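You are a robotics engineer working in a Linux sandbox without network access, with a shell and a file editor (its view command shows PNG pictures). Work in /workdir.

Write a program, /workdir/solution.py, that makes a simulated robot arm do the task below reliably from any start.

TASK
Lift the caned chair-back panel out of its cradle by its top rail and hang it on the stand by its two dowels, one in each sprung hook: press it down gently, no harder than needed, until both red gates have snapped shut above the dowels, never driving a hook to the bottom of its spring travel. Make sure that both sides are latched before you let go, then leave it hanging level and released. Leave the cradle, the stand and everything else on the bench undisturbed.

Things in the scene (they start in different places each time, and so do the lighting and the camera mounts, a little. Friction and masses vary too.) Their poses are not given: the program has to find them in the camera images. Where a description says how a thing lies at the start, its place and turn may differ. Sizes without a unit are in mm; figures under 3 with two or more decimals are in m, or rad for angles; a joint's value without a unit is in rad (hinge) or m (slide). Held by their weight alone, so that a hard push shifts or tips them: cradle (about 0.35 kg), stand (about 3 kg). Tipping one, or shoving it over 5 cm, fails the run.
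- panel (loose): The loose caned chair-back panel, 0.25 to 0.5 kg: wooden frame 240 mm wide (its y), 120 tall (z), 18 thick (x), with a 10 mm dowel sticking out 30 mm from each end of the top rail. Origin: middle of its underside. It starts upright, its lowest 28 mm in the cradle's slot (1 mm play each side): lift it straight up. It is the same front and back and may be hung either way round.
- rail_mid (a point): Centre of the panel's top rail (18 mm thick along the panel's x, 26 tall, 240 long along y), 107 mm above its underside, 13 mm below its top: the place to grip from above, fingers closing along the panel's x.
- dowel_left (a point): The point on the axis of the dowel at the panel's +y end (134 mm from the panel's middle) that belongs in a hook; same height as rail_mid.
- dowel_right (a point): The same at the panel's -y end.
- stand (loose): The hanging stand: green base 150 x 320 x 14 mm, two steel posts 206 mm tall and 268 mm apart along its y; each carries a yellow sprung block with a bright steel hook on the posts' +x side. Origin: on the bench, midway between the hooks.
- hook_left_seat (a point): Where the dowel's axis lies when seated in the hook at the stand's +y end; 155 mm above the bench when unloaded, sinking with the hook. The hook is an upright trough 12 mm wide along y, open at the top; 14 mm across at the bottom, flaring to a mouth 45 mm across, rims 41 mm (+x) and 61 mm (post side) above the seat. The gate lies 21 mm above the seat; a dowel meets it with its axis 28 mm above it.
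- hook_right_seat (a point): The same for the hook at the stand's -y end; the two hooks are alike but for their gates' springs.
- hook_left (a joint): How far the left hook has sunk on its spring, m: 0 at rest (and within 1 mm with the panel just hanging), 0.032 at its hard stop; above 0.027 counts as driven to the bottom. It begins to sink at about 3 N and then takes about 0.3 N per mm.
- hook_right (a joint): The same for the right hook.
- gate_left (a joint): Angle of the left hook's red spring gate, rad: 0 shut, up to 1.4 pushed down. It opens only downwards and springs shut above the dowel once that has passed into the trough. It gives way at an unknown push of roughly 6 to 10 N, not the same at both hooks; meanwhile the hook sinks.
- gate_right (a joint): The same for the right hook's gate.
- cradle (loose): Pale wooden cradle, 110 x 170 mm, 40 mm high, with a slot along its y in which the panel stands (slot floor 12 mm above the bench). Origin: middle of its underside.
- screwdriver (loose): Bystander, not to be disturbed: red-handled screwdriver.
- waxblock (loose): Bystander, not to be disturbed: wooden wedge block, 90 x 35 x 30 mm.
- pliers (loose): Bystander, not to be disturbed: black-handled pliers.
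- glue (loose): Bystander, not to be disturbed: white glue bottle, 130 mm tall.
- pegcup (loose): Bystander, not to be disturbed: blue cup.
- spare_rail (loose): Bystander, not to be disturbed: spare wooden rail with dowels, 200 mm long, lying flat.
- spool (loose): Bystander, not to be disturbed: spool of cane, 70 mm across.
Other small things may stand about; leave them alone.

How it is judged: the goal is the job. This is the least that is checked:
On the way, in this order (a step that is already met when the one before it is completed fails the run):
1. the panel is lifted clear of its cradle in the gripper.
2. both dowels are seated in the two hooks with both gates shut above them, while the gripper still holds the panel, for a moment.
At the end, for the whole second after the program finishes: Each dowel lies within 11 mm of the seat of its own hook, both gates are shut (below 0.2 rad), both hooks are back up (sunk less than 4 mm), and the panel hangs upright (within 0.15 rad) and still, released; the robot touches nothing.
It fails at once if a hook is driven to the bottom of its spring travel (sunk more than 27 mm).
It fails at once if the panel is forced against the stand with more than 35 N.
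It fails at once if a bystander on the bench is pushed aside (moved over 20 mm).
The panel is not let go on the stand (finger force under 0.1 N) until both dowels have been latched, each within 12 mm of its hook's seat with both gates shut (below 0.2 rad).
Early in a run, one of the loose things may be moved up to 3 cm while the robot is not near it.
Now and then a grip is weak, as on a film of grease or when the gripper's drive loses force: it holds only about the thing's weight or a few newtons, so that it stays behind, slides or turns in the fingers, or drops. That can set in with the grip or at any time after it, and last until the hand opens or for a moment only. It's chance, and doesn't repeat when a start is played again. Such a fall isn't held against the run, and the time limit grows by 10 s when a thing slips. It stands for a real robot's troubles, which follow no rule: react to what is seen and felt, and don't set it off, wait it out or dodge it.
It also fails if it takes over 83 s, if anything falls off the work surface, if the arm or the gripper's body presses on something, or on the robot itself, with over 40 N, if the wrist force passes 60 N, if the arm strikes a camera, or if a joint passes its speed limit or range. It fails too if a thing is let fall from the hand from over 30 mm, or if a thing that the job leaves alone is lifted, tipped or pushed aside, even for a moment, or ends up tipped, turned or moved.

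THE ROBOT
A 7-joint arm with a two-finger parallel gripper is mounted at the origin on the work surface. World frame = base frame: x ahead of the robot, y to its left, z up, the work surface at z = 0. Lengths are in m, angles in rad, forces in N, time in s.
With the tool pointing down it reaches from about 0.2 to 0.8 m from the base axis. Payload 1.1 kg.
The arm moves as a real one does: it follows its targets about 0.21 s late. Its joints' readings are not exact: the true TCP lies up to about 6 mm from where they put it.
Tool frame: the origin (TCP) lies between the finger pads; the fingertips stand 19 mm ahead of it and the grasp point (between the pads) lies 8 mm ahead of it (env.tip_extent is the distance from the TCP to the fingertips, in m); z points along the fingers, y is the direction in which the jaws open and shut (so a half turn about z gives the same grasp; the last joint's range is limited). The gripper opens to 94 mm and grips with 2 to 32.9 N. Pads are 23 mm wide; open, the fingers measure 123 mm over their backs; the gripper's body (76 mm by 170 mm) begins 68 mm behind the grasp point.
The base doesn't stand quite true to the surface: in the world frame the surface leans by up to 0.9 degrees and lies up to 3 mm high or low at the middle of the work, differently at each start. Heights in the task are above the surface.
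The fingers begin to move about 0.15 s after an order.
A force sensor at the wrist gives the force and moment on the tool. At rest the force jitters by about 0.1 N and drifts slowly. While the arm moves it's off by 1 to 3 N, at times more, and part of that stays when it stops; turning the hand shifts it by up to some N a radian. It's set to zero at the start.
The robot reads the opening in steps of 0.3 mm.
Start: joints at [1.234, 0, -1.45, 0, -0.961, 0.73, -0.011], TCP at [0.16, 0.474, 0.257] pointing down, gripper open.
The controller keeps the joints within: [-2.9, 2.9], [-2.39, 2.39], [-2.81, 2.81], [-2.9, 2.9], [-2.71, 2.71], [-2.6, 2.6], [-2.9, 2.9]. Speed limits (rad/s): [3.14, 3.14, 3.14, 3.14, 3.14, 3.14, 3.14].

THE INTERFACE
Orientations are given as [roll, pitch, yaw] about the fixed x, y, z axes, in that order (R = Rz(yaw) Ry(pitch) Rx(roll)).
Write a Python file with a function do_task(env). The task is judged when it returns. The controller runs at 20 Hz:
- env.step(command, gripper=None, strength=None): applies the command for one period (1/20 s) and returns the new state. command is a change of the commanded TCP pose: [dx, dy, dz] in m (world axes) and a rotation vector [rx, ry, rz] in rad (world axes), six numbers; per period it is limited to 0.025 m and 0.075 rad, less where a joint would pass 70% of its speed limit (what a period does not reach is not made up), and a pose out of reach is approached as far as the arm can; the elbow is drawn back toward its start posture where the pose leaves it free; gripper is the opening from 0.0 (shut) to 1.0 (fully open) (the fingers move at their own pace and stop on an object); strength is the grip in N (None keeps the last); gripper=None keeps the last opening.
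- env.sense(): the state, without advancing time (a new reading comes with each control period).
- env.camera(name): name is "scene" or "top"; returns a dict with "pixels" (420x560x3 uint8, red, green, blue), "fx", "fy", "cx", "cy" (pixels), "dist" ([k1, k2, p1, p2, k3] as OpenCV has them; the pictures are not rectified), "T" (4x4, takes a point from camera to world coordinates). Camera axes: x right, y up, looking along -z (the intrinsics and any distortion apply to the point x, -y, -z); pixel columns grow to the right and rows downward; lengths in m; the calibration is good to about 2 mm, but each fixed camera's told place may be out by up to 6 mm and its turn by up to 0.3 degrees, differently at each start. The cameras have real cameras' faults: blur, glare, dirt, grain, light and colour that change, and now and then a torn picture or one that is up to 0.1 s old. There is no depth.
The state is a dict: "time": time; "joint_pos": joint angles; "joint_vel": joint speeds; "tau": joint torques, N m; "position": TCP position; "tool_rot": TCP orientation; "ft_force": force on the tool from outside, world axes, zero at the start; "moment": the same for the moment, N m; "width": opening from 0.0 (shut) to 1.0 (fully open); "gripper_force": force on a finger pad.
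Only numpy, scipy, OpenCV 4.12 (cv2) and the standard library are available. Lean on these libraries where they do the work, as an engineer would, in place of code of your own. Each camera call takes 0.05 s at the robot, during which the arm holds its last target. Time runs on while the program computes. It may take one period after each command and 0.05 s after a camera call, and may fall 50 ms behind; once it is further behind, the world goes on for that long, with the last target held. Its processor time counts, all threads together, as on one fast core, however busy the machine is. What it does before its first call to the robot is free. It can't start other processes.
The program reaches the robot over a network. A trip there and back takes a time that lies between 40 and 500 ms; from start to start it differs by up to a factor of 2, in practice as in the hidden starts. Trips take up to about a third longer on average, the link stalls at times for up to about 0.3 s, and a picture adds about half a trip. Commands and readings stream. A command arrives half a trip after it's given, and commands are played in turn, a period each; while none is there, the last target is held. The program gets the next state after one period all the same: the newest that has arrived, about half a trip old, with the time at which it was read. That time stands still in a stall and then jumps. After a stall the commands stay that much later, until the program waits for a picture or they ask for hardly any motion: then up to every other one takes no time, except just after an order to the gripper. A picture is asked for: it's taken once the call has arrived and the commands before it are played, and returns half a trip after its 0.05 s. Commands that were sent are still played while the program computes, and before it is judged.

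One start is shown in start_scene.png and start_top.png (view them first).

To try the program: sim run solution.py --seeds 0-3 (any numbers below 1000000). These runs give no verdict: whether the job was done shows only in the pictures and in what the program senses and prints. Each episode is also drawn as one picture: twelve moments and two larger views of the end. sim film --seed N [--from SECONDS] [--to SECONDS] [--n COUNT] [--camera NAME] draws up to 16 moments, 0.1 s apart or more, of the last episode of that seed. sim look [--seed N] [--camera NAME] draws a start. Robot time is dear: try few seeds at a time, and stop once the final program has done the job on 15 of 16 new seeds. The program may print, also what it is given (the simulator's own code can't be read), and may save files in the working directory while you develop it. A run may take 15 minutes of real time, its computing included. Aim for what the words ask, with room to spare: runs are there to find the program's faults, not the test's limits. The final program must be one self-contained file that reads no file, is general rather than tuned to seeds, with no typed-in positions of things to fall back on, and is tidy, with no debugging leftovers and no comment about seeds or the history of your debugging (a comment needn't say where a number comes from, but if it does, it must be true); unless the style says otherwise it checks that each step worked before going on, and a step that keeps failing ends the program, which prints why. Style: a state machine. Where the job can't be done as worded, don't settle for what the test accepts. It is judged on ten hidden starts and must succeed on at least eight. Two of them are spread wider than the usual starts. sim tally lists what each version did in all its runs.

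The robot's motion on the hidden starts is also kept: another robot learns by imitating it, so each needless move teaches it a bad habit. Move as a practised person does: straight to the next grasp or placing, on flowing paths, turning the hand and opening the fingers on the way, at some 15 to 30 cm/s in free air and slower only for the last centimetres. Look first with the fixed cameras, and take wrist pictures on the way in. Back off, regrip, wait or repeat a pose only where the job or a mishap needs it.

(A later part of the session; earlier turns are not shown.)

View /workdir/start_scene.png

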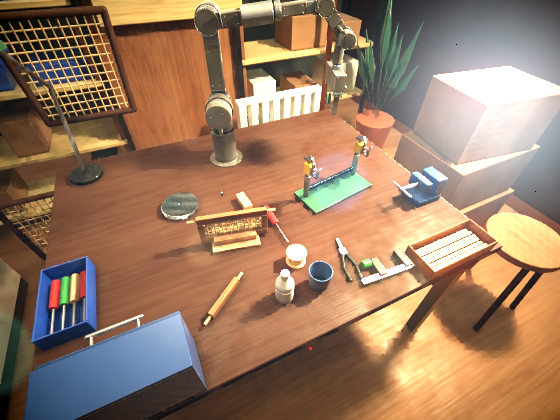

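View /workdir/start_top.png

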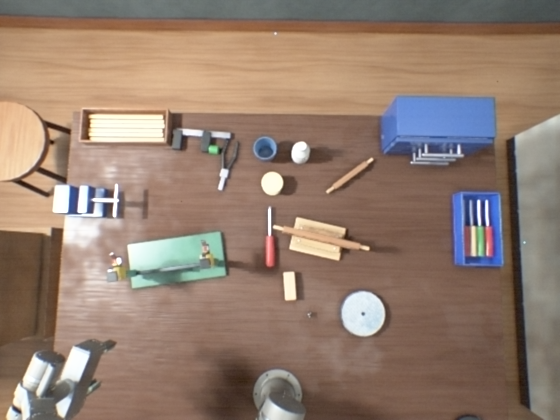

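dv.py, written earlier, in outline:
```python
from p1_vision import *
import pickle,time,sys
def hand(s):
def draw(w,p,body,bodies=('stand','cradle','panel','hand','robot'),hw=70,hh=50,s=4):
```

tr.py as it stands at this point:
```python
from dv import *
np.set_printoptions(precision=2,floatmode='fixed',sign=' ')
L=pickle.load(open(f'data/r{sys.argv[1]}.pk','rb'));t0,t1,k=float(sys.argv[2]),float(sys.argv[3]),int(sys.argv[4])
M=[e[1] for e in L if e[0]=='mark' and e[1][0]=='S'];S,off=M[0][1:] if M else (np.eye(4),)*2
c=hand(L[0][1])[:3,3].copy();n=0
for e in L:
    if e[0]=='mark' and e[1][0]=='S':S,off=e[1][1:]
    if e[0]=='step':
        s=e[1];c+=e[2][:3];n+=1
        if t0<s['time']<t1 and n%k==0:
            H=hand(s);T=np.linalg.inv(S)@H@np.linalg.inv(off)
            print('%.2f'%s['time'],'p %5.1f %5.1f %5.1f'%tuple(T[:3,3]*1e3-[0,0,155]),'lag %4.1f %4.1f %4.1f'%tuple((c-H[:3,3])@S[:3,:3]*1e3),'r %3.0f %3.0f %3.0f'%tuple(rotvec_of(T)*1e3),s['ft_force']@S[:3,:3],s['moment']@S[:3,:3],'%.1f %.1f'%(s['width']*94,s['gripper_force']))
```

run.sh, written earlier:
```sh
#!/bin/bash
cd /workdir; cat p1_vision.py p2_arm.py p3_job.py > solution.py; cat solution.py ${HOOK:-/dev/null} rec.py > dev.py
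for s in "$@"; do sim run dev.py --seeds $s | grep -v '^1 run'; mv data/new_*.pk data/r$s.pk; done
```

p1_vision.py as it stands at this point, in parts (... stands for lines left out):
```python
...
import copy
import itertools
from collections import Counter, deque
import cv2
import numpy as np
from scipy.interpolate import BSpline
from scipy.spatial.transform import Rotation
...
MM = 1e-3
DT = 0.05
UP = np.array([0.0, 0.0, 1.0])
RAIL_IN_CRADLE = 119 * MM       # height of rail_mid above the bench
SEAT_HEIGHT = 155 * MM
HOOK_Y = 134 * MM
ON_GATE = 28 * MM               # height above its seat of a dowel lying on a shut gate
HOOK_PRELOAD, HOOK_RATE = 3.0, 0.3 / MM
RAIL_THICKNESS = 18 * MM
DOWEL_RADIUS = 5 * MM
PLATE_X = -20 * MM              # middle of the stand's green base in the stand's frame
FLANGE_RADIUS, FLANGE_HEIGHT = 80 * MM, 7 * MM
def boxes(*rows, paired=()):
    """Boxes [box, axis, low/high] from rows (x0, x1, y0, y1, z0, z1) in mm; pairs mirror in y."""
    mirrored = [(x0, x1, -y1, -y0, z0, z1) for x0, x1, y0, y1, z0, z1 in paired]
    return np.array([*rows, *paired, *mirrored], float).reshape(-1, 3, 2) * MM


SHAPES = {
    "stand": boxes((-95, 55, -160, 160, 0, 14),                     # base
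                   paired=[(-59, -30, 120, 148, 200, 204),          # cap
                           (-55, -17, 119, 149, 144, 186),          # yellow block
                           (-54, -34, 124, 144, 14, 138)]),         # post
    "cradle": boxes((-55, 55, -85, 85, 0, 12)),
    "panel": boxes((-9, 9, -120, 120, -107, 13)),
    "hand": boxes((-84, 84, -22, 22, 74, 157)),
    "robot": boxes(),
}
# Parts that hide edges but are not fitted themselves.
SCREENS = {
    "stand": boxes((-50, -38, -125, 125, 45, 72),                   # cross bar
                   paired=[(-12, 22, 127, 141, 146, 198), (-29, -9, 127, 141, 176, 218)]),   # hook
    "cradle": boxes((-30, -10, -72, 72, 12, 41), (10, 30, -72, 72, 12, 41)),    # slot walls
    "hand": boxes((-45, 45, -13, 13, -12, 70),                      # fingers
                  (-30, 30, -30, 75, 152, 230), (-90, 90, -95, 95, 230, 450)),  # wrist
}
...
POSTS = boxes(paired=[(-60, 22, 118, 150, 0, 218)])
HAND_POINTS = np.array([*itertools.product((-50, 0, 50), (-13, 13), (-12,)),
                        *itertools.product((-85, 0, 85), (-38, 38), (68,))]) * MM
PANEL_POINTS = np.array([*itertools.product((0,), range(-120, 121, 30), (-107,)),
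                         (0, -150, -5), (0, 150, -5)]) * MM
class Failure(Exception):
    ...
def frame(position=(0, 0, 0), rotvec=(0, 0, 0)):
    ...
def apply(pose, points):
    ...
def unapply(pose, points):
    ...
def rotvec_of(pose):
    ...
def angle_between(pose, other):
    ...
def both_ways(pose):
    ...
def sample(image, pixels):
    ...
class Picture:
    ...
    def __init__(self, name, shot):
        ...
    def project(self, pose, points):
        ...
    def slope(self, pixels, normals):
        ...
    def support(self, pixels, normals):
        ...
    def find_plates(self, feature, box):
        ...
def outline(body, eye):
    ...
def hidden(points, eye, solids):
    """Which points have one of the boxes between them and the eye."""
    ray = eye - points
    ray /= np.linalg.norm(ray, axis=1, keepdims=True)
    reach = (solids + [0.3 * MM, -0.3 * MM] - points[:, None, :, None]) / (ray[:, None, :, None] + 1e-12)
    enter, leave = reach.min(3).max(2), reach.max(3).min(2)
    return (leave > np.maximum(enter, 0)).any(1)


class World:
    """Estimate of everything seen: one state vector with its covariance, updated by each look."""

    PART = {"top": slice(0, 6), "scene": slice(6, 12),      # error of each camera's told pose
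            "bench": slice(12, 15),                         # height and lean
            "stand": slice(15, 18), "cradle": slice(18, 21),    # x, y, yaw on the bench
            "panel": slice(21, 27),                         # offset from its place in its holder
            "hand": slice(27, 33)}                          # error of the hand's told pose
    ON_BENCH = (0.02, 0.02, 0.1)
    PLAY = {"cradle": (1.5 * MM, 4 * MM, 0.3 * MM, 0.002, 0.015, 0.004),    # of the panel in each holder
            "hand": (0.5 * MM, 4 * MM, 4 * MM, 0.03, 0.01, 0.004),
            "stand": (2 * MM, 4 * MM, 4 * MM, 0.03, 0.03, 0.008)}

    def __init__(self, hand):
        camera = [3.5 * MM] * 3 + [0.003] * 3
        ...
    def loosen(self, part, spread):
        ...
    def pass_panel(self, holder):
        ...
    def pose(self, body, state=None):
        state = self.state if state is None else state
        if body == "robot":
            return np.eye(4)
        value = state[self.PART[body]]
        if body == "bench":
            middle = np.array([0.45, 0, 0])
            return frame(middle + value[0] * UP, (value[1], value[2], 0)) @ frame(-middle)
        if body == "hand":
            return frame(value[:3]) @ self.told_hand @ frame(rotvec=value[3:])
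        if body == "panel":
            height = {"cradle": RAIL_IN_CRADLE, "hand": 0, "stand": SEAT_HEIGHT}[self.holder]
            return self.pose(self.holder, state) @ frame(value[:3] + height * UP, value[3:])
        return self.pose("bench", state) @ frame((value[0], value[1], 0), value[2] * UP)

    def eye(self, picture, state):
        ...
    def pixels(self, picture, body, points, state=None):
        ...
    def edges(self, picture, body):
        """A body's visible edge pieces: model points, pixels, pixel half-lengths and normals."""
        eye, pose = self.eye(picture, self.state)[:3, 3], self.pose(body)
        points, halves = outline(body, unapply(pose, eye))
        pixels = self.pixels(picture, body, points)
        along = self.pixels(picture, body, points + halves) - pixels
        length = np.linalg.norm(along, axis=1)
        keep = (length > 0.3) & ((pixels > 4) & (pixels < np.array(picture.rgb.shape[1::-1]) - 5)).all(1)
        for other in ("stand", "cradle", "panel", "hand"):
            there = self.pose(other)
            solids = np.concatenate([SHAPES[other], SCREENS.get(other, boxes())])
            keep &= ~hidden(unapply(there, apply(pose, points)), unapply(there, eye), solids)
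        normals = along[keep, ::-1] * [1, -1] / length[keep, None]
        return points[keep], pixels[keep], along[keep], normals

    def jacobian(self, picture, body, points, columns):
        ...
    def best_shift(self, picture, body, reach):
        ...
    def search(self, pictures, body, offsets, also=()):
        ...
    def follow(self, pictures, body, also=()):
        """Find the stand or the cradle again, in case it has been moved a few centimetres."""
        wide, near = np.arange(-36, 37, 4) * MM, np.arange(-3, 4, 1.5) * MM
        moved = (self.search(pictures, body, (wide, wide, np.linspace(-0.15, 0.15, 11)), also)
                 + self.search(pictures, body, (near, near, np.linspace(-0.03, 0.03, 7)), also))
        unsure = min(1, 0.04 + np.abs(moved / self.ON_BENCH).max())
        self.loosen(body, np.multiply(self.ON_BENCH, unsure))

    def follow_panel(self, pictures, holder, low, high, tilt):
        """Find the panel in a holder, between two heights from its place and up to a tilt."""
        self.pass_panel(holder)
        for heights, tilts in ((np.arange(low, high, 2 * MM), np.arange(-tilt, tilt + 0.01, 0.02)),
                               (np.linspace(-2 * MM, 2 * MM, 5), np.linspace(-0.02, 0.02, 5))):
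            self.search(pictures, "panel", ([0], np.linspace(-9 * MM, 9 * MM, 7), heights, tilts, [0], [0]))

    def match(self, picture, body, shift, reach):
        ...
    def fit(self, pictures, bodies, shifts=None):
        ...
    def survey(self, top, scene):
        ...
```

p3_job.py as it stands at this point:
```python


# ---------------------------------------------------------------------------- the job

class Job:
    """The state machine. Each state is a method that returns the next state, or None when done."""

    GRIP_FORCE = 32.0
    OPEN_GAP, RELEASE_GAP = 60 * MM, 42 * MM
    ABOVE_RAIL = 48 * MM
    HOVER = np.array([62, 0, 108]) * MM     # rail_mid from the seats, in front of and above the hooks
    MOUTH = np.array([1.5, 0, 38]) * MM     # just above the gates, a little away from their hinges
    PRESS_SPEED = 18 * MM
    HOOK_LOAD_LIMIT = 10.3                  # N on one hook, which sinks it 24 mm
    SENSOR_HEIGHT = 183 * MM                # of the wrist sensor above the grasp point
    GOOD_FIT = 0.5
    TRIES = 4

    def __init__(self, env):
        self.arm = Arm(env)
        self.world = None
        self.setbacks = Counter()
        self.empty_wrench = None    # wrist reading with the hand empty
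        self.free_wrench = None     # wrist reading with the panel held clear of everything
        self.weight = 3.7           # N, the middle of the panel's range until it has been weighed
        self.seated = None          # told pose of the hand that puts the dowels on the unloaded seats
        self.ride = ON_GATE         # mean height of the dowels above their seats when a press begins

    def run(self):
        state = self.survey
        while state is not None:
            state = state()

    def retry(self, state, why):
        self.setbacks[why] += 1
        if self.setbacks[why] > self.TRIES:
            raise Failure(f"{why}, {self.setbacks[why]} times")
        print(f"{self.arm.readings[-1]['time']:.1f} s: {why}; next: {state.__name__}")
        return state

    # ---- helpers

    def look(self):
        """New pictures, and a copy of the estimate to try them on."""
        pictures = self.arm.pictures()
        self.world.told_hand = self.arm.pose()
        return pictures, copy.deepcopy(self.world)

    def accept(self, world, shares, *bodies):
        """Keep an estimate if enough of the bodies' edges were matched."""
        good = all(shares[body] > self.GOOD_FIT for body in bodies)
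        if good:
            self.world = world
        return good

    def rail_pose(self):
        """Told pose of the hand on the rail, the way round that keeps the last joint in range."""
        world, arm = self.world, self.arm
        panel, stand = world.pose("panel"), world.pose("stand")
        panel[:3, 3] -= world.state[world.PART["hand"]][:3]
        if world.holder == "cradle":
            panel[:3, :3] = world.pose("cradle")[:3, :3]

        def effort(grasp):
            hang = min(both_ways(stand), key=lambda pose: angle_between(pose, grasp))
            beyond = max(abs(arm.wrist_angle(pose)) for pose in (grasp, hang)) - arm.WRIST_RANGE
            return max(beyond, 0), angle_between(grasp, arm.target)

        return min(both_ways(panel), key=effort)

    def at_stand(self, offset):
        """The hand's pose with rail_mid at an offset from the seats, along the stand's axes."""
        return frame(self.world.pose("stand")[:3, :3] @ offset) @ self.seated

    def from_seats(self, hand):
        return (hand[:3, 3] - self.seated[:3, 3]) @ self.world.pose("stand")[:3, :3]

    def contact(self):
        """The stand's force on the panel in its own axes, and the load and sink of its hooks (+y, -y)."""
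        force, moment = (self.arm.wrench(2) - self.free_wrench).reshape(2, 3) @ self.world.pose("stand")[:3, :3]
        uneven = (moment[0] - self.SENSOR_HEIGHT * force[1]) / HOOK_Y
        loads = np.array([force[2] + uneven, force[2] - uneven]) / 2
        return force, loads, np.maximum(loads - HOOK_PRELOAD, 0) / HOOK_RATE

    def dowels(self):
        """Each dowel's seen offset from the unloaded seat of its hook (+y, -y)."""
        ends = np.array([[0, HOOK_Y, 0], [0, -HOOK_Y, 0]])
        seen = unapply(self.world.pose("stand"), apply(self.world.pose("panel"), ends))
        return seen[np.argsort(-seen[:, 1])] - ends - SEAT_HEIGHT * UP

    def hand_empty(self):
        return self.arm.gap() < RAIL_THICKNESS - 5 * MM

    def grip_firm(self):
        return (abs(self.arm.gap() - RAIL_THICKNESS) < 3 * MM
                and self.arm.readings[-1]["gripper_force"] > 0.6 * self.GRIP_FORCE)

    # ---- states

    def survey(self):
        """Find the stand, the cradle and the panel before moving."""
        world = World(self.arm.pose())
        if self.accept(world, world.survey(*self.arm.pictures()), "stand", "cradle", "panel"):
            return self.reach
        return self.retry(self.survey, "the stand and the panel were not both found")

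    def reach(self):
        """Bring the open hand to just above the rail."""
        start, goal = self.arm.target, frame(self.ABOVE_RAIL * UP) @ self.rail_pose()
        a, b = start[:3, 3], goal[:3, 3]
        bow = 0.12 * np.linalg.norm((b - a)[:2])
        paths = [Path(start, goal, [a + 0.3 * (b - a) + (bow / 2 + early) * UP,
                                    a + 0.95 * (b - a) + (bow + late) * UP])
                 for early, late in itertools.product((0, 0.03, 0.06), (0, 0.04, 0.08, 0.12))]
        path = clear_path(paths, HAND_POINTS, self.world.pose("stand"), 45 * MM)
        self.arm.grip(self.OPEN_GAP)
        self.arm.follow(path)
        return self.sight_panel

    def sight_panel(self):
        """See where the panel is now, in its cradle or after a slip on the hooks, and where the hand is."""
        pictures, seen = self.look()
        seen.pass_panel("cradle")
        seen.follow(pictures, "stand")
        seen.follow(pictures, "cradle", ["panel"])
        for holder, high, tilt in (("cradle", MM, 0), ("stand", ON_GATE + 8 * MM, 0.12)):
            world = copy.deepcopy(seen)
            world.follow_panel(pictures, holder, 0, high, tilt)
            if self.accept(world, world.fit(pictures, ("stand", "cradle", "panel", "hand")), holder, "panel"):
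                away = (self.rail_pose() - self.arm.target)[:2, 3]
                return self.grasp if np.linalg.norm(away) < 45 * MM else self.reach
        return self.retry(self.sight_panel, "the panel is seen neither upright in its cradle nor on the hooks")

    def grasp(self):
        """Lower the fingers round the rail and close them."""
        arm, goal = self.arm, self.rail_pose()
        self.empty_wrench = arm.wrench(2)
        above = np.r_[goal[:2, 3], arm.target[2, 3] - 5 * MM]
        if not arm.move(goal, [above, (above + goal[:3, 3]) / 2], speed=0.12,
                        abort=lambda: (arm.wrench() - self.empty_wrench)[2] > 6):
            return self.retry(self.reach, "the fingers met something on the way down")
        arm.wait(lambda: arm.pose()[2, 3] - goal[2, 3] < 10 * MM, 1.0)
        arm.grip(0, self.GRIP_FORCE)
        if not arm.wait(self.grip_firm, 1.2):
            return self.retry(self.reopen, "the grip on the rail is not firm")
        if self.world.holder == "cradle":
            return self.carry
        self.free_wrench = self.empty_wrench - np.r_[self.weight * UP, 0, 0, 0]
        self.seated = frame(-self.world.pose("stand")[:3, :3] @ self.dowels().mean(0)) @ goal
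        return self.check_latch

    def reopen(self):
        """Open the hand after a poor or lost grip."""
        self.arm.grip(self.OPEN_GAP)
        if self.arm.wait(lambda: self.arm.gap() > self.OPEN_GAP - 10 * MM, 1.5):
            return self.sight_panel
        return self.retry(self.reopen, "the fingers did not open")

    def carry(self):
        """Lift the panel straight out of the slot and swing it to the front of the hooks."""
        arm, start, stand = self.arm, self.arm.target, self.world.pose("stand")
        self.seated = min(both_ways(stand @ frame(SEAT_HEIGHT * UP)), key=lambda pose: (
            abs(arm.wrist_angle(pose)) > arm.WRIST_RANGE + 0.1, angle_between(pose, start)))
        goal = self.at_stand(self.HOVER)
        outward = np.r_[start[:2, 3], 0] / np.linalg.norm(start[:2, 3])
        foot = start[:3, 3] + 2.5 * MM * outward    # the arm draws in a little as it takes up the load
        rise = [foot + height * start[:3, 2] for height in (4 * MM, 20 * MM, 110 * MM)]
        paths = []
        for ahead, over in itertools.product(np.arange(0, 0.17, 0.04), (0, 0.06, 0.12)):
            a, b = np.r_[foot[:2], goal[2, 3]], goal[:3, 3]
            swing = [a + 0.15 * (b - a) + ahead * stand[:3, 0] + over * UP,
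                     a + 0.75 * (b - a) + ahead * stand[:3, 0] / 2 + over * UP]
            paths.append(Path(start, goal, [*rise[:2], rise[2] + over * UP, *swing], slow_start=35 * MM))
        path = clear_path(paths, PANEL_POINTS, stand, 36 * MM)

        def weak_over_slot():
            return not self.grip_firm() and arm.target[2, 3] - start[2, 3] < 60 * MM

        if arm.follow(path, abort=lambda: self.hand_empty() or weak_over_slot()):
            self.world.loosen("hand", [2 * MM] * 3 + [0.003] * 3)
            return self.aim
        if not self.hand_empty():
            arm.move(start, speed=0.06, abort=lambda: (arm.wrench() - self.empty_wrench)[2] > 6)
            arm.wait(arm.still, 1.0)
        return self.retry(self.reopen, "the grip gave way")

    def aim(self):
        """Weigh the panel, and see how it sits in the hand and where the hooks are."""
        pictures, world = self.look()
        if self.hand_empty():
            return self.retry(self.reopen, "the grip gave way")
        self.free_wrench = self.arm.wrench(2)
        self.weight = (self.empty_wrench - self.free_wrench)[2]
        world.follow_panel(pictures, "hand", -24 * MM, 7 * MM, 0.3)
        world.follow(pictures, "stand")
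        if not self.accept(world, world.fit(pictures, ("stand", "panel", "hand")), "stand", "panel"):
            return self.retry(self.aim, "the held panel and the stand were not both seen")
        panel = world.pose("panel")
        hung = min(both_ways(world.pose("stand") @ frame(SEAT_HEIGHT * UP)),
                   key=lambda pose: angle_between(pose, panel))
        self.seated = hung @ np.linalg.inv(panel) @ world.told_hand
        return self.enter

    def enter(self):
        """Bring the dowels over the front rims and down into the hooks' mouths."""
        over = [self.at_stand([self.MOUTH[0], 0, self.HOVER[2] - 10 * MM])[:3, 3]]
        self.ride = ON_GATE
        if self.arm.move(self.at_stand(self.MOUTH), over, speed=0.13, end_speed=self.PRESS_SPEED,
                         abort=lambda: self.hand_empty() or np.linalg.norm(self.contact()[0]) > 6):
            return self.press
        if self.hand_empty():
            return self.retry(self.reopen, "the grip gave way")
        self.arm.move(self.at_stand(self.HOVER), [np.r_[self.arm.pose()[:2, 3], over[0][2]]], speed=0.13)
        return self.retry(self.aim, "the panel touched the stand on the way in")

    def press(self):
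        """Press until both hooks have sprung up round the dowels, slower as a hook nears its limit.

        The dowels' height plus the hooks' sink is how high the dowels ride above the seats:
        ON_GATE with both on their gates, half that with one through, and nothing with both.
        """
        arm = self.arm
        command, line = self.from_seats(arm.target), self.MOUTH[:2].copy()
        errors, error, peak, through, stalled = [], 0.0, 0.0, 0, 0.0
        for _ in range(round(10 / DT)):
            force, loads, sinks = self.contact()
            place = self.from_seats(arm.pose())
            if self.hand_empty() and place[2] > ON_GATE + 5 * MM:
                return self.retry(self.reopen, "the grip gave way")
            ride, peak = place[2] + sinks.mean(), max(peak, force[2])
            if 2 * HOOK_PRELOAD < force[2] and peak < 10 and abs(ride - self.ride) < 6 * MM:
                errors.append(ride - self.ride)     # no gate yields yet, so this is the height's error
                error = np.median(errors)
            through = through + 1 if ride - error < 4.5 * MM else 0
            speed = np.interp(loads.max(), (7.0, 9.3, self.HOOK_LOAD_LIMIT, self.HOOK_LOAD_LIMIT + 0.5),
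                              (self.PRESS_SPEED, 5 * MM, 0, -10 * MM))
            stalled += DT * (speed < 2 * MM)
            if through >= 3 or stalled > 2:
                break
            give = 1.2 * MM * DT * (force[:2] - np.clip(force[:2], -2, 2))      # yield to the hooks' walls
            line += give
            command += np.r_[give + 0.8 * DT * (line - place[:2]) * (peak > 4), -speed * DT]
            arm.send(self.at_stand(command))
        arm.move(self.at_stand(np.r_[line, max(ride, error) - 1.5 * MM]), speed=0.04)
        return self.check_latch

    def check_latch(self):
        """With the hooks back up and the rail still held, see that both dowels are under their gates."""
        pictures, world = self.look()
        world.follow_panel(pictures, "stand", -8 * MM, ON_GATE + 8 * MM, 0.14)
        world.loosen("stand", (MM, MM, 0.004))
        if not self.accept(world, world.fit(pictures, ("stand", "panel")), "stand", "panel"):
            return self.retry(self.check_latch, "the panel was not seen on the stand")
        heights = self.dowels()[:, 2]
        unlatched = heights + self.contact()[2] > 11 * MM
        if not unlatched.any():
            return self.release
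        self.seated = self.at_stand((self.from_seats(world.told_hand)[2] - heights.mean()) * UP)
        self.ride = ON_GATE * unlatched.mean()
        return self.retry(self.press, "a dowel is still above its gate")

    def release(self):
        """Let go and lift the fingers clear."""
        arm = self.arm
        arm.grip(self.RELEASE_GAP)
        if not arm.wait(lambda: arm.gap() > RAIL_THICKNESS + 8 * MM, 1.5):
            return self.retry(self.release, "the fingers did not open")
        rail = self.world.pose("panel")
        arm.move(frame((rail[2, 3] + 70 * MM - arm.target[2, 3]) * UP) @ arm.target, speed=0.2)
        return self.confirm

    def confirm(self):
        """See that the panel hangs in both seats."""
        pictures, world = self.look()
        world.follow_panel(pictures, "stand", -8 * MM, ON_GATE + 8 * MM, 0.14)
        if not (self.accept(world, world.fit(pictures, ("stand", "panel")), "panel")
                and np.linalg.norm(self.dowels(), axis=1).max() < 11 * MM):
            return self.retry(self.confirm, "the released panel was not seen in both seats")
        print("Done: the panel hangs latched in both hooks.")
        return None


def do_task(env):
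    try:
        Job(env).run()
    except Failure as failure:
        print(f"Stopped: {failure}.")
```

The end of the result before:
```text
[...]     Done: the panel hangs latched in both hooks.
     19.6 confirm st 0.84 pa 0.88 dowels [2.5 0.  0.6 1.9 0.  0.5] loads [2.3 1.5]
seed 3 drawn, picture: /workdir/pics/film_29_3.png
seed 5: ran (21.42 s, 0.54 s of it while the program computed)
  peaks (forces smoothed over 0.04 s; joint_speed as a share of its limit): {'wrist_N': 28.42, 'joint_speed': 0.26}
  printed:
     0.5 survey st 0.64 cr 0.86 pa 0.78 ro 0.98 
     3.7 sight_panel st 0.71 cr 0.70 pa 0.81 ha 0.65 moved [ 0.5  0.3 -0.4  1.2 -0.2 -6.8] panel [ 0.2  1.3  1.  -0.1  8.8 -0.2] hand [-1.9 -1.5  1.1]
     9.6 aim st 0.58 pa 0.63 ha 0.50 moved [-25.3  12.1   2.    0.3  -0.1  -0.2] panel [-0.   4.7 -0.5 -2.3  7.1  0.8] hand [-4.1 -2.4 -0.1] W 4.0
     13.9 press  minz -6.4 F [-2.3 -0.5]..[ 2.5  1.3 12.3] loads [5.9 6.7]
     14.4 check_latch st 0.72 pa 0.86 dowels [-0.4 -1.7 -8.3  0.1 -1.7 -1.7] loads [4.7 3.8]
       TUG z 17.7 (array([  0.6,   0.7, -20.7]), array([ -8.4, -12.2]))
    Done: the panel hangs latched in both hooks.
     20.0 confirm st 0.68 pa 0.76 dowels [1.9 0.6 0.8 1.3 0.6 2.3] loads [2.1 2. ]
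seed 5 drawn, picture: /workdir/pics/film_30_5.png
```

```bash
cd /workdir; cat > rp.py <<'E'
from dv import *
def looks(seed):
    L=pickle.load(open(f'data/r{seed}.pk','rb'));P=[];out=[]
    for e in L:
        if e[0]=='cam':P.append(Picture(e[2],e[1]))
        if e[0]=='world':
            w=World(np.eye(4));w.__dict__.update(e[2]);out.append((e[1],w,P or out[-1][2]));P=[]
    return out
if __name__=='__main__':
    rows=[]
    for a in sys.argv[1:]:
        s,k=a.split(':');n,w,P=looks(s)[int(k)]
        rows.append(np.hstack([draw(w,p,'panel',hw=70,hh=62,s=4) for p in P[:2]]+[draw(w,P[1],'panel',(),hw=70,hh=62,s=4)]));print(n,[p.grain for p in P])
    cv2.imwrite('pics/z.png',np.vstack(rows))
E
python3 rp.py 0:2 0:4 5:2 1:2; python3 tr.py 0 0 5 4
```

View /workdir/pics/z.png

```text
aim [2.2735378742218018, 10.279016494750977]
confirm [2.252917766571045, 10.437752723693848]
aim [2.3021178245544434, 11.768993377685547]
aim [1.8425989747047424, 3.2594339847564697]
0.95 p -394.2 288.1  90.5 lag  3.6 -10.3  1.0 r -13   2 -527 [-0.06 -0.15  0.06] [ 0.01 -0.00  0.00] 94.0 0.0
1.14 p -393.8 287.9  92.3 lag 14.2 -41.2  2.0 r -10   1 -524 [-0.00  0.51 -0.37] [ 0.01  0.01 -0.00] 78.2 0.0
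1.35 p -386.8 270.7  96.0 lag 24.6 -73.7  2.1 r  -6  -1 -522 [-0.53  1.41 -1.42] [ 0.04  0.02  0.00] 60.3 0.0
1.55 p -373.4 232.1  98.0 lag 29.8 -87.8  3.5 r  -9   0 -520 [-0.21  1.28  0.21] [ 0.02  0.01 -0.00] 60.0 0.0
1.75 p -355.5 182.3 102.1 lag 30.4 -90.7  1.9 r  -8  -1 -513 [ 0.02  1.18 -0.46] [ 0.01  0.01  0.01] 60.0 0.0
1.95 p -336.8 129.8 105.2 lag 30.3 -91.1  0.6 r  -7  -2 -502 [ 1.51 -0.24 -0.72] [ 0.01  0.01 -0.00] 60.0 0.0
2.15 p -318.4  77.8 107.5 lag 30.5 -92.0 -0.6 r  -7  -3 -489 [-0.72  1.17 -0.65] [ 0.01  0.01 -0.00] 60.0 0.0
2.34 p -300.8  28.2 108.9 lag 31.5 -95.3 -1.6 r  -8  -4 -473 [ 0.60  1.09 -0.08] [ 0.00  0.01  0.01] 60.0 0.0
2.55 p -281.4 -27.0 109.8 lag 30.8 -93.0 -2.8 r  -8  -5 -456 [-0.40  0.24 -0.20] [-0.01  0.01  0.00] 60.0 0.0
2.74 p -268.0 -78.6 108.4 lag 36.0 -94.2 -3.0 r -11  -1 -439 [ 0.49  1.46 -2.03] [-0.00  0.04  0.00] 60.0 0.0
2.94 p -249.4 -131.3 107.8 lag 36.0 -94.2 -7.0 r -11  -2 -422 [ 1.06  0.84 -0.33] [ 0.00  0.00  0.00] 60.0 0.0
3.14 p -230.9 -183.3 105.8 lag 35.8 -94.3 -14.5 r -10  -2 -406 [-0.17  0.33  0.24] [-0.01  0.03 -0.00] 60.0 0.0
3.34 p -212.5 -235.5 100.3 lag 35.0 -92.3 -26.4 r  -9  -1 -391 [-0.16 -1.12 -0.59] [ 0.00  0.01  0.01] 60.0 0.0
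3.55 p -193.6 -289.2  89.0 lag 30.4 -79.7 -42.7 r  -9  -1 -379 [ 0.21 -1.13 -1.12] [-0.00  0.02 -0.01] 60.0 0.0
3.75 p -177.4 -337.3  68.9 lag 20.5 -49.5 -47.3 r  -8   2 -371 [-0.06 -0.14 -0.10] [-0.03 -0.01 -0.00] 60.0 0.0
3.95 p -166.5 -371.5  41.6 lag 10.9 -19.2 -28.5 r  -7   4 -369 [-0.03  0.35 -0.68] [-0.04  0.00 -0.00] 60.0 0.0
4.14 p -159.4 -385.8  21.7 lag  3.9 -4.8 -8.6 r  -5   2 -367 [-0.29 -1.24 -0.73] [-0.03 -0.01 -0.00] 60.0 0.0
4.35 p -156.3 -389.5  15.2 lag  0.8 -1.1 -2.1 r  -4  -0 -366 [-0.26 -0.15 -0.46] [-0.01  0.02  0.00] 60.0 0.0
```

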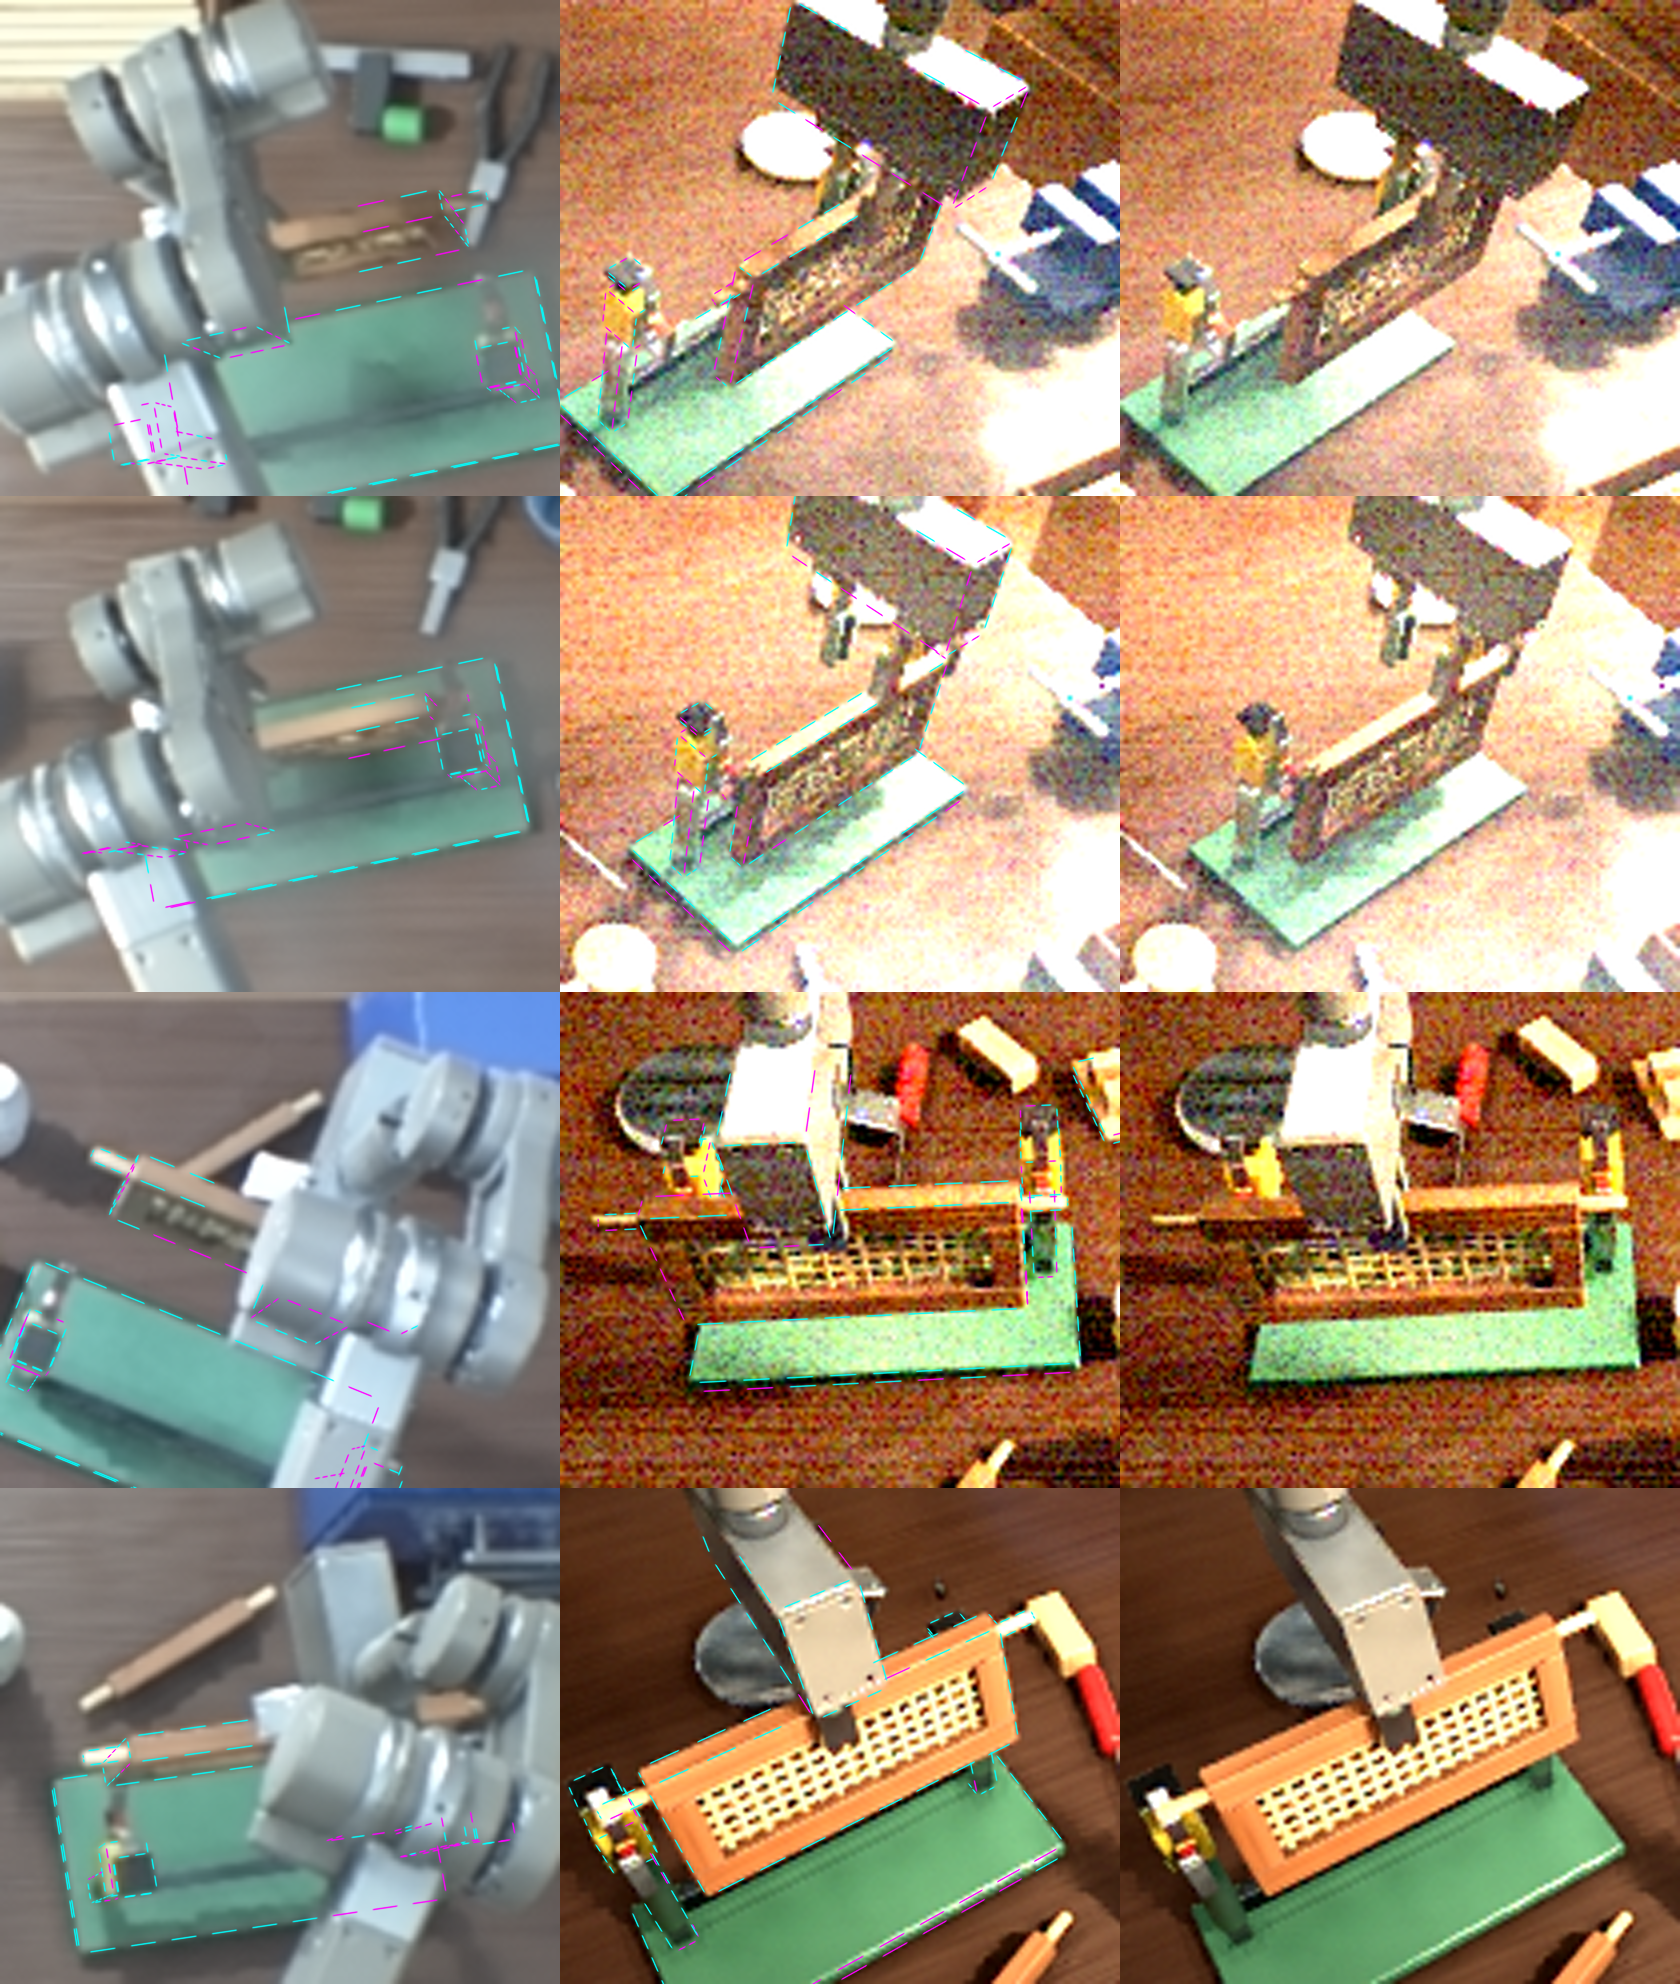

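```bash
cd /workdir; cat > ed.py <<'E'
class F:
    def __init__(s,p): s.p='/workdir/'+p;s.s=open(s.p).read()
    def rep(s,a,b):
        assert s.s.count(a)==1,(s.s.count(a),a)
        s.s=s.s.replace(a,b);open(s.p,'w').write(s.s)
    def cut(s,a,b,new):
        i=s.s.index(a);j=s.s.index(b,i);s.s=s.s[:i]+new+s.s[j:];open(s.p,'w').write(s.s)
E
python3 - <<'E'
from ed import F
v=F('p1_vision.py')
v.rep("""                  (-30, 30, -30, 75, 152, 230), (-90, 90, -95, 95, 230, 450)),  # wrist
""","""                  (-30, 30, -30, 75, 159, 230)),                    # neck and what is mounted on it
    "arm": boxes((-110, 70, -85, 85, 230, 420), (-190, 0, -60, 110, 380, 520),      # wrist
                 (-600, -190, -50, 80, 380, 520)),                  # forearm
""")
v.rep("""        for other in ("stand", "cradle", "panel", "hand"):""","""        for other in ("stand", "cradle", "panel", "hand", "arm"):""")
v.rep("[SHAPES[other], SCREENS","[SHAPES.get(other, boxes()), SCREENS")
v.rep("""        value = state[self.PART[body]]
""","""        if body == "arm":
            position = self.told_hand[:3, 3]
            return frame(position, np.arctan2(position[1], position[0]) * UP)
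        value = state[self.PART[body]]
""")
v.cut("    def follow_panel","    def match",'''    def follow_panel(self, pictures, holder):
        """Find the panel in a holder, wherever it may have slid or turned to in it."""
        self.pass_panel(holder)
        if holder in self.SLIDES:
            sideways, heights, tilts = self.SLIDES[holder]
            near = np.linspace(-1, 1, 5)
            slid = (self.search(pictures, "panel", ([0], sideways, heights, tilts, [0], [0]))
                    + self.search(pictures, "panel", ([0], [0], near * 2 * MM, near * 0.02, [0], [0])))
            self.loosen("panel", slid)

''')
v.rep('''"hand": (0.5 * MM, 4 * MM, 4 * MM, 0.03, 0.01, 0.004),''','''"hand": (0.5 * MM, 1.5 * MM, 3 * MM, 0.02, 0.01, 0.004),''')
v.rep('''0.03, 0.03, 0.008)}
''','''0.03, 0.03, 0.008)}
    SLIDES = {"hand": ([0], np.arange(-24, 7, 2) * MM, np.linspace(-0.3, 0.3, 31)),
              "stand": (np.arange(-8, 9, 2) * MM, np.arange(-8, 37, 2) * MM, np.linspace(-0.14, 0.14, 15))}
''')
j=F('p3_job.py')
j.rep('''holder, high, tilt in (("cradle", MM, 0), ("stand", ON_GATE + 8 * MM, 0.12))''','''holder in ("cradle", "stand")''')
j.rep("holder, 0, high, tilt)","holder)")
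j.rep('"hand", -24 * MM, 7 * MM, 0.3)','"hand")')
j.s=j.s.replace('"stand", -8 * MM, ON_GATE + 8 * MM, 0.14)','"stand")')
j.rep("max(ride, error) - 1.5 * MM]), speed=0.04)\n","max(ride, error)]), speed=0.05)\n        arm.wait(lambda: self.contact()[2].mean() < 3 * MM, 0.8)\n")
j.rep("GOOD_FIT = 0.5","GOOD_FIT = 0.45")
E
bash run.sh 2 6 7 8 9 12 16 22
```

```text
seed 2: ran (20.26 s, 0.61 s of it while the program computed)
  peaks (forces smoothed over 0.04 s; joint_speed as a share of its limit): {'wrist_N': 12.24, 'joint_speed': 0.29}
  printed:
     0.4 survey st 0.79 cr 0.88 pa 0.76 ro 0.97 
     5.2 sight_panel st 0.80 cr 0.82 pa 0.82 ha 0.71 moved [14.9 10.7  0.   0.5  0.4  0.6] panel [ 0.2 -1.7 -0.  -0.4  5.4  0.1] hand [-1.9 -0.1  1.6]
     10.9 aim st 0.80 pa 0.58 ha 0.83 moved [ 0.2 -0.3 -0.4  0.1 -0.1 -0.2] panel [-0.1 -2.6 -0.5  1.5  7.2  1. ] hand [-3.6 -1.6  1.3] W 3.6
     16.3 press  minz -13.4 F [-4.4 -0.8]..[ 0.9  1.8 14.9] loads [8.1 7.8]
     16.8 check_latch st 0.81 pa 0.79 dowels [-0.4  0.3 -5.4  1.7  0.4  2. ] loads [ 3.9 -0.1]
    Done: the panel hangs latched in both hooks.
     18.8 confirm st 0.86 pa 0.90 dowels [-0.6 -0.5 -1.3  0.8 -0.5  1.2] loads [1.7 2. ]
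seed 2 drawn, picture: /workdir/pics/film_31_2.png
seed 6: ran (19.37 s, 0.62 s of it while the program computed)
  peaks (forces smoothed over 0.04 s; joint_speed as a share of its limit): {'wrist_N': 9.14, 'joint_speed': 0.31}
  printed:
     0.4 survey st 0.76 cr 0.85 pa 0.90 ro 0.97 
     4.8 sight_panel st 0.74 cr 0.77 pa 0.86 ha 0.54 moved [24.4 -3.1  0.9  0.4  0.  -8.6] panel [-1.5 -0.8  0.  -0.2 14.3  0.7] hand [-0.8  2.5  0.9]
     10.5 aim st 0.76 pa 0.66 ha 0.53 moved [ 0.6 -0.1 -0.3 -0.1 -0.5 -1.5] panel [-0.  -0.9 -1.3  6.7  4.9  3. ] hand [-2.6  0.2  3. ] W 4.4
     15.5 press  minz -10.1 F [-2.5 -0.9]..[ 2.1  1.2 13.7] loads [7.8 6.7]
     16.0 check_latch st 0.73 pa 0.87 dowels [-1.  -0.3  0.  -0.  -0.3  1. ] loads [3.5 0.1]
    Done: the panel hangs latched in both hooks.
     17.9 confirm st 0.79 pa 0.85 dowels [-0.2 -1.3 -0.3  0.8 -1.3  1.6] loads [2. 2.]
seed 6 drawn, picture: /workdir/pics/film_32_6.png
seed 7: ran (20.42 s, 0.52 s of it while the program computed)
  peaks (forces smoothed over 0.04 s; joint_speed as a share of its limit): {'wrist_N': 12.39, 'joint_speed': 0.26}
  printed:
     0.3 survey st 0.76 cr 0.87 pa 0.82 ro 1.00 
     5.3 sight_panel st 0.76 cr 0.79 pa 0.81 ha 0.70 moved [-13.8  -7.4  -1.9   0.5   0.1  -0.1] panel [-0.2 -1.1  0.  -0.1  5.   0.2] hand [-1.4 -0.1  0.9]
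     10.8 aim st 0.72 pa 0.57 ha 0.81 moved [ 0.2 -0.2  4.6  0.2 -0.1 -0.2] panel [ -0.2  -2.1  -3.8 -16.1  -4.1   1.2] hand [-3.5 -0.9  0.5] W 3.3
     16.8 press  minz -19.7 F [-2.1 -1.5]..[ 0.8  1.6 16.3] loads [9.8 6.8]
     17.2 check_latch st 0.75 pa 0.87 dowels [-0.  -2.   0.2  0.9 -2.  -0.2] loads [3.4 0.1]
    Done: the panel hangs latched in both hooks.
     19.0 confirm st 0.80 pa 0.81 dowels [-0.6 -0.3  0.5  0.7 -0.3  0.3] loads [1.5 1.6]
seed 7 drawn, picture: /workdir/pics/film_33_7.png
seed 8: ran (20.22 s, 0.55 s of it while the program computed)
  peaks (forces smoothed over 0.04 s; joint_speed as a share of its limit): {'wrist_N': 10.92, 'joint_speed': 0.32}
  printed:
     0.5 survey st 0.73 cr 0.86 pa 0.74 ro 1.00 
     5.0 sight_panel st 0.72 cr 0.75 pa 0.70 ha 0.67 moved [16.   3.1 -1.6 -0.3  0.8 -4.9] panel [-0.2 -1.1 -0.  -0.2  8.9  0.3] hand [-1.3 -0.2  1.5]
     10.4 aim st 0.74 pa 0.59 ha 0.68 moved [ 0.1  0.2  3.7  0.3  0.  -0.4] panel [ -0.1  -1.1  -1.1 -26.1   6.8   2.7] hand [-1.8 -0.9 -0.1] W 4.4
     16.0 press  minz -12.8 F [-3.2 -2.2]..[ 1.5  2.2 15.1] loads [6.8 8.8]
     16.6 check_latch st 0.69 pa 0.73 dowels [ 1.6 -1.6 -4.   3.3 -1.5  1.7] loads [4.  2.1]
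    Done: the panel hangs latched in both hooks.
     18.8 confirm st 0.77 pa 0.82 dowels [ 0.5 -1.4 -1.2  1.8 -1.4  3. ] loads [2.  2.1]
seed 8 drawn, picture: /workdir/pics/film_34_8.png
seed 9: ran (18.59 s, 0.65 s of it while the program computed)
  peaks (forces smoothed over 0.04 s; joint_speed as a share of its limit): {'wrist_N': 9.49, 'joint_speed': 0.23}
  printed:
     0.5 survey st 0.79 cr 0.77 pa 0.87 ro 1.00 
     3.8 sight_panel st 0.76 cr 0.67 pa 0.81 ha 0.71 moved [18.3  7.7  2.7  0.1  0.1 -1.3] panel [-0.4  3.2  0.   0.   1.1 -0.5] hand [-1.6 -3.1  2.8]
     9.4 aim st 0.77 pa 0.71 ha 0.67 moved [ 0.1 -0.1 -0.9  0.2 -0.1 -0.4] panel [-0.1 -0.2 -0.6 -4.4  3.8  1.7] hand [-3.1 -1.2  2.3] W 3.4
     14.3 press  minz -8.4 F [-3.3 -1.2]..[ 2.5  0.7 12.8] loads [7.2 7.1]
     15.0 check_latch st 0.80 pa 0.86 dowels [0.6 0.1 0.1 0.5 0.1 5.1] loads [2.1 0. ]
    Done: the panel hangs latched in both hooks.
     17.1 confirm st 0.81 pa 0.89 dowels [ 1.   0.1 -0.5  0.8  0.1  4.3] loads [1.9 1.4]
seed 9 drawn, picture: /workdir/pics/film_35_9.png
seed 12: ran (19.35 s, 0.58 s of it while the program computed)
  peaks (forces smoothed over 0.04 s; joint_speed as a share of its limit): {'wrist_N': 8.11, 'joint_speed': 0.32}
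  printed:
     0.4 survey st 0.75 cr 0.85 pa 0.89 ro 1.00 
     5.2 sight_panel st 0.77 cr 0.79 pa 0.87 ha 0.65 moved [-12.5   9.5   1.    1.3  -0.1   0.1] panel [ 0.1 -0.1  0.  -0.1  2.7 -0.9] hand [-2.8  0.7 -1. ]
     10.7 aim st 0.74 pa 0.79 ha 0.84 moved [-0.4  0.4  0.5  0.   0.  -0.1] panel [-0.  -1.4 -4.5 -8.  12.7 -0.7] hand [-3.2  0.4  1.7] W 4.1
     15.4 press  minz -9.9 F [-1.9 -1.5]..[ 1.7  2.  12.6] loads [7.1 6.9]
     16.0 check_latch st 0.73 pa 0.75 dowels [ 0.2 -0.6 -0.6 -0.3 -0.6 -2.1] loads [3.2 0.1]
    Done: the panel hangs latched in both hooks.
     17.9 confirm st 0.75 pa 0.72 dowels [ 0.1  0.   1.5 -1.   0.1 -2.9] loads [2.1 2.1]
seed 12 drawn, picture: /workdir/pics/film_36_12.png
seed 16: ran (7.69 s, 1.24 s of it while the program computed)
  peaks (forces smoothed over 0.04 s; joint_speed as a share of its limit): {'wrist_N': 0.58, 'joint_speed': 0.27}
  printed:
     0.4 survey st 0.72 cr 0.74 pa 0.95 ro 1.00 
    3.7 s: the panel is seen neither upright in its cradle nor on the hooks; next: sight_panel
     3.7 sight_panel st 0.72 cr 0.38 pa 0.87 ha 0.81|st 0.72 cr 0.55 pa 0.26 ha 0.81 moved [0. 0. 0. 0. 0. 0.] panel [ 0.4  2.1 -0.  -0.2 10.7 -1.1] hand [0. 0. 0.]
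    4.2 s: the panel is seen neither upright in its cradle nor on the hooks; next: sight_panel
     4.2 sight_panel st 0.72 cr 0.38 pa 0.89 ha 0.81|st 0.72 cr 0.55 pa 0.26 ha 0.81 moved [0. 0. 0. 0. 0. 0.] panel [ 0.4  2.1 -0.  -0.2 10.7 -1.1] hand [0. 0. 0.]
    4.8 s: the panel is seen neither upright in its cradle nor on the hooks; next: sight_panel
     4.8 sight_panel st 0.68 cr 0.38 pa 0.89 ha 0.78|st 0.68 cr 0.52 pa 0.25 ha 0.78 moved [0. 0. 0. 0. 0. 0.] panel [ 0.4  2.1 -0.  -0.2 10.7 -1.1] hand [0. 0. 0.]
    5.4 s: the panel is seen neither upright in its cradle nor on the hooks; next: sight_panel
     5.4 sight_panel st 0.70 cr 0.38 pa 0.89 ha 0.81|st 0.68 cr 0.58 pa 0.23 ha 0.81 moved [0. 0. 0. 0. 0. 0.] panel [ 0.4  2.1 -0.  -0.2 10.7 -1.1] hand [0. 0. 0.]
    Stopped the panel is seen neither upright in its cradle nor on the hooks, 5 times
seed 16 drawn, picture: /workdir/pics/film_37_16.png
seed 22: ran (20.58 s, 0.5 s of it while the program computed)
  peaks (forces smoothed over 0.04 s; joint_speed as a share of its limit): {'wrist_N': 13.19, 'joint_speed': 0.32}
  printed:
     0.5 survey st 0.86 cr 0.95 pa 0.72 ro 1.00 
     3.6 sight_panel st 0.85 cr 0.91 pa 0.66 ha 0.44 moved [ 0.3 -0.9 -1.   1.  -0.2  0.2] panel [ 0.2  1.8  0.  -0.5  4.9  1. ] hand [-4.2  0.4  3.2]
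     10.8 aim st 0.80 pa 0.74 ha 0.59 moved [ 17.6 -10.8  -0.9   0.3  -0.4  -0.7] panel [-0.3  1.5  3.1 15.8  4.9  1.7] hand [-3.7 -1.4  1.3] W 2.5
     16.0 press  minz -13.1 F [-4.8 -1.2]..[ 2.4  2.4 15.2] loads [8.2 7. ]
     16.8 check_latch st 0.86 pa 0.94 dowels [0.5 2.  0.3 0.9 2.  3. ] loads [3.1 0. ]
    Done: the panel hangs latched in both hooks.
     19.1 confirm st 0.86 pa 0.95 dowels [-0.2  1.8 -0.5  0.7  1.8  0.9] loads [1.4 1.1]
seed 22 drawn, picture: /workdir/pics/film_38_22.png
```

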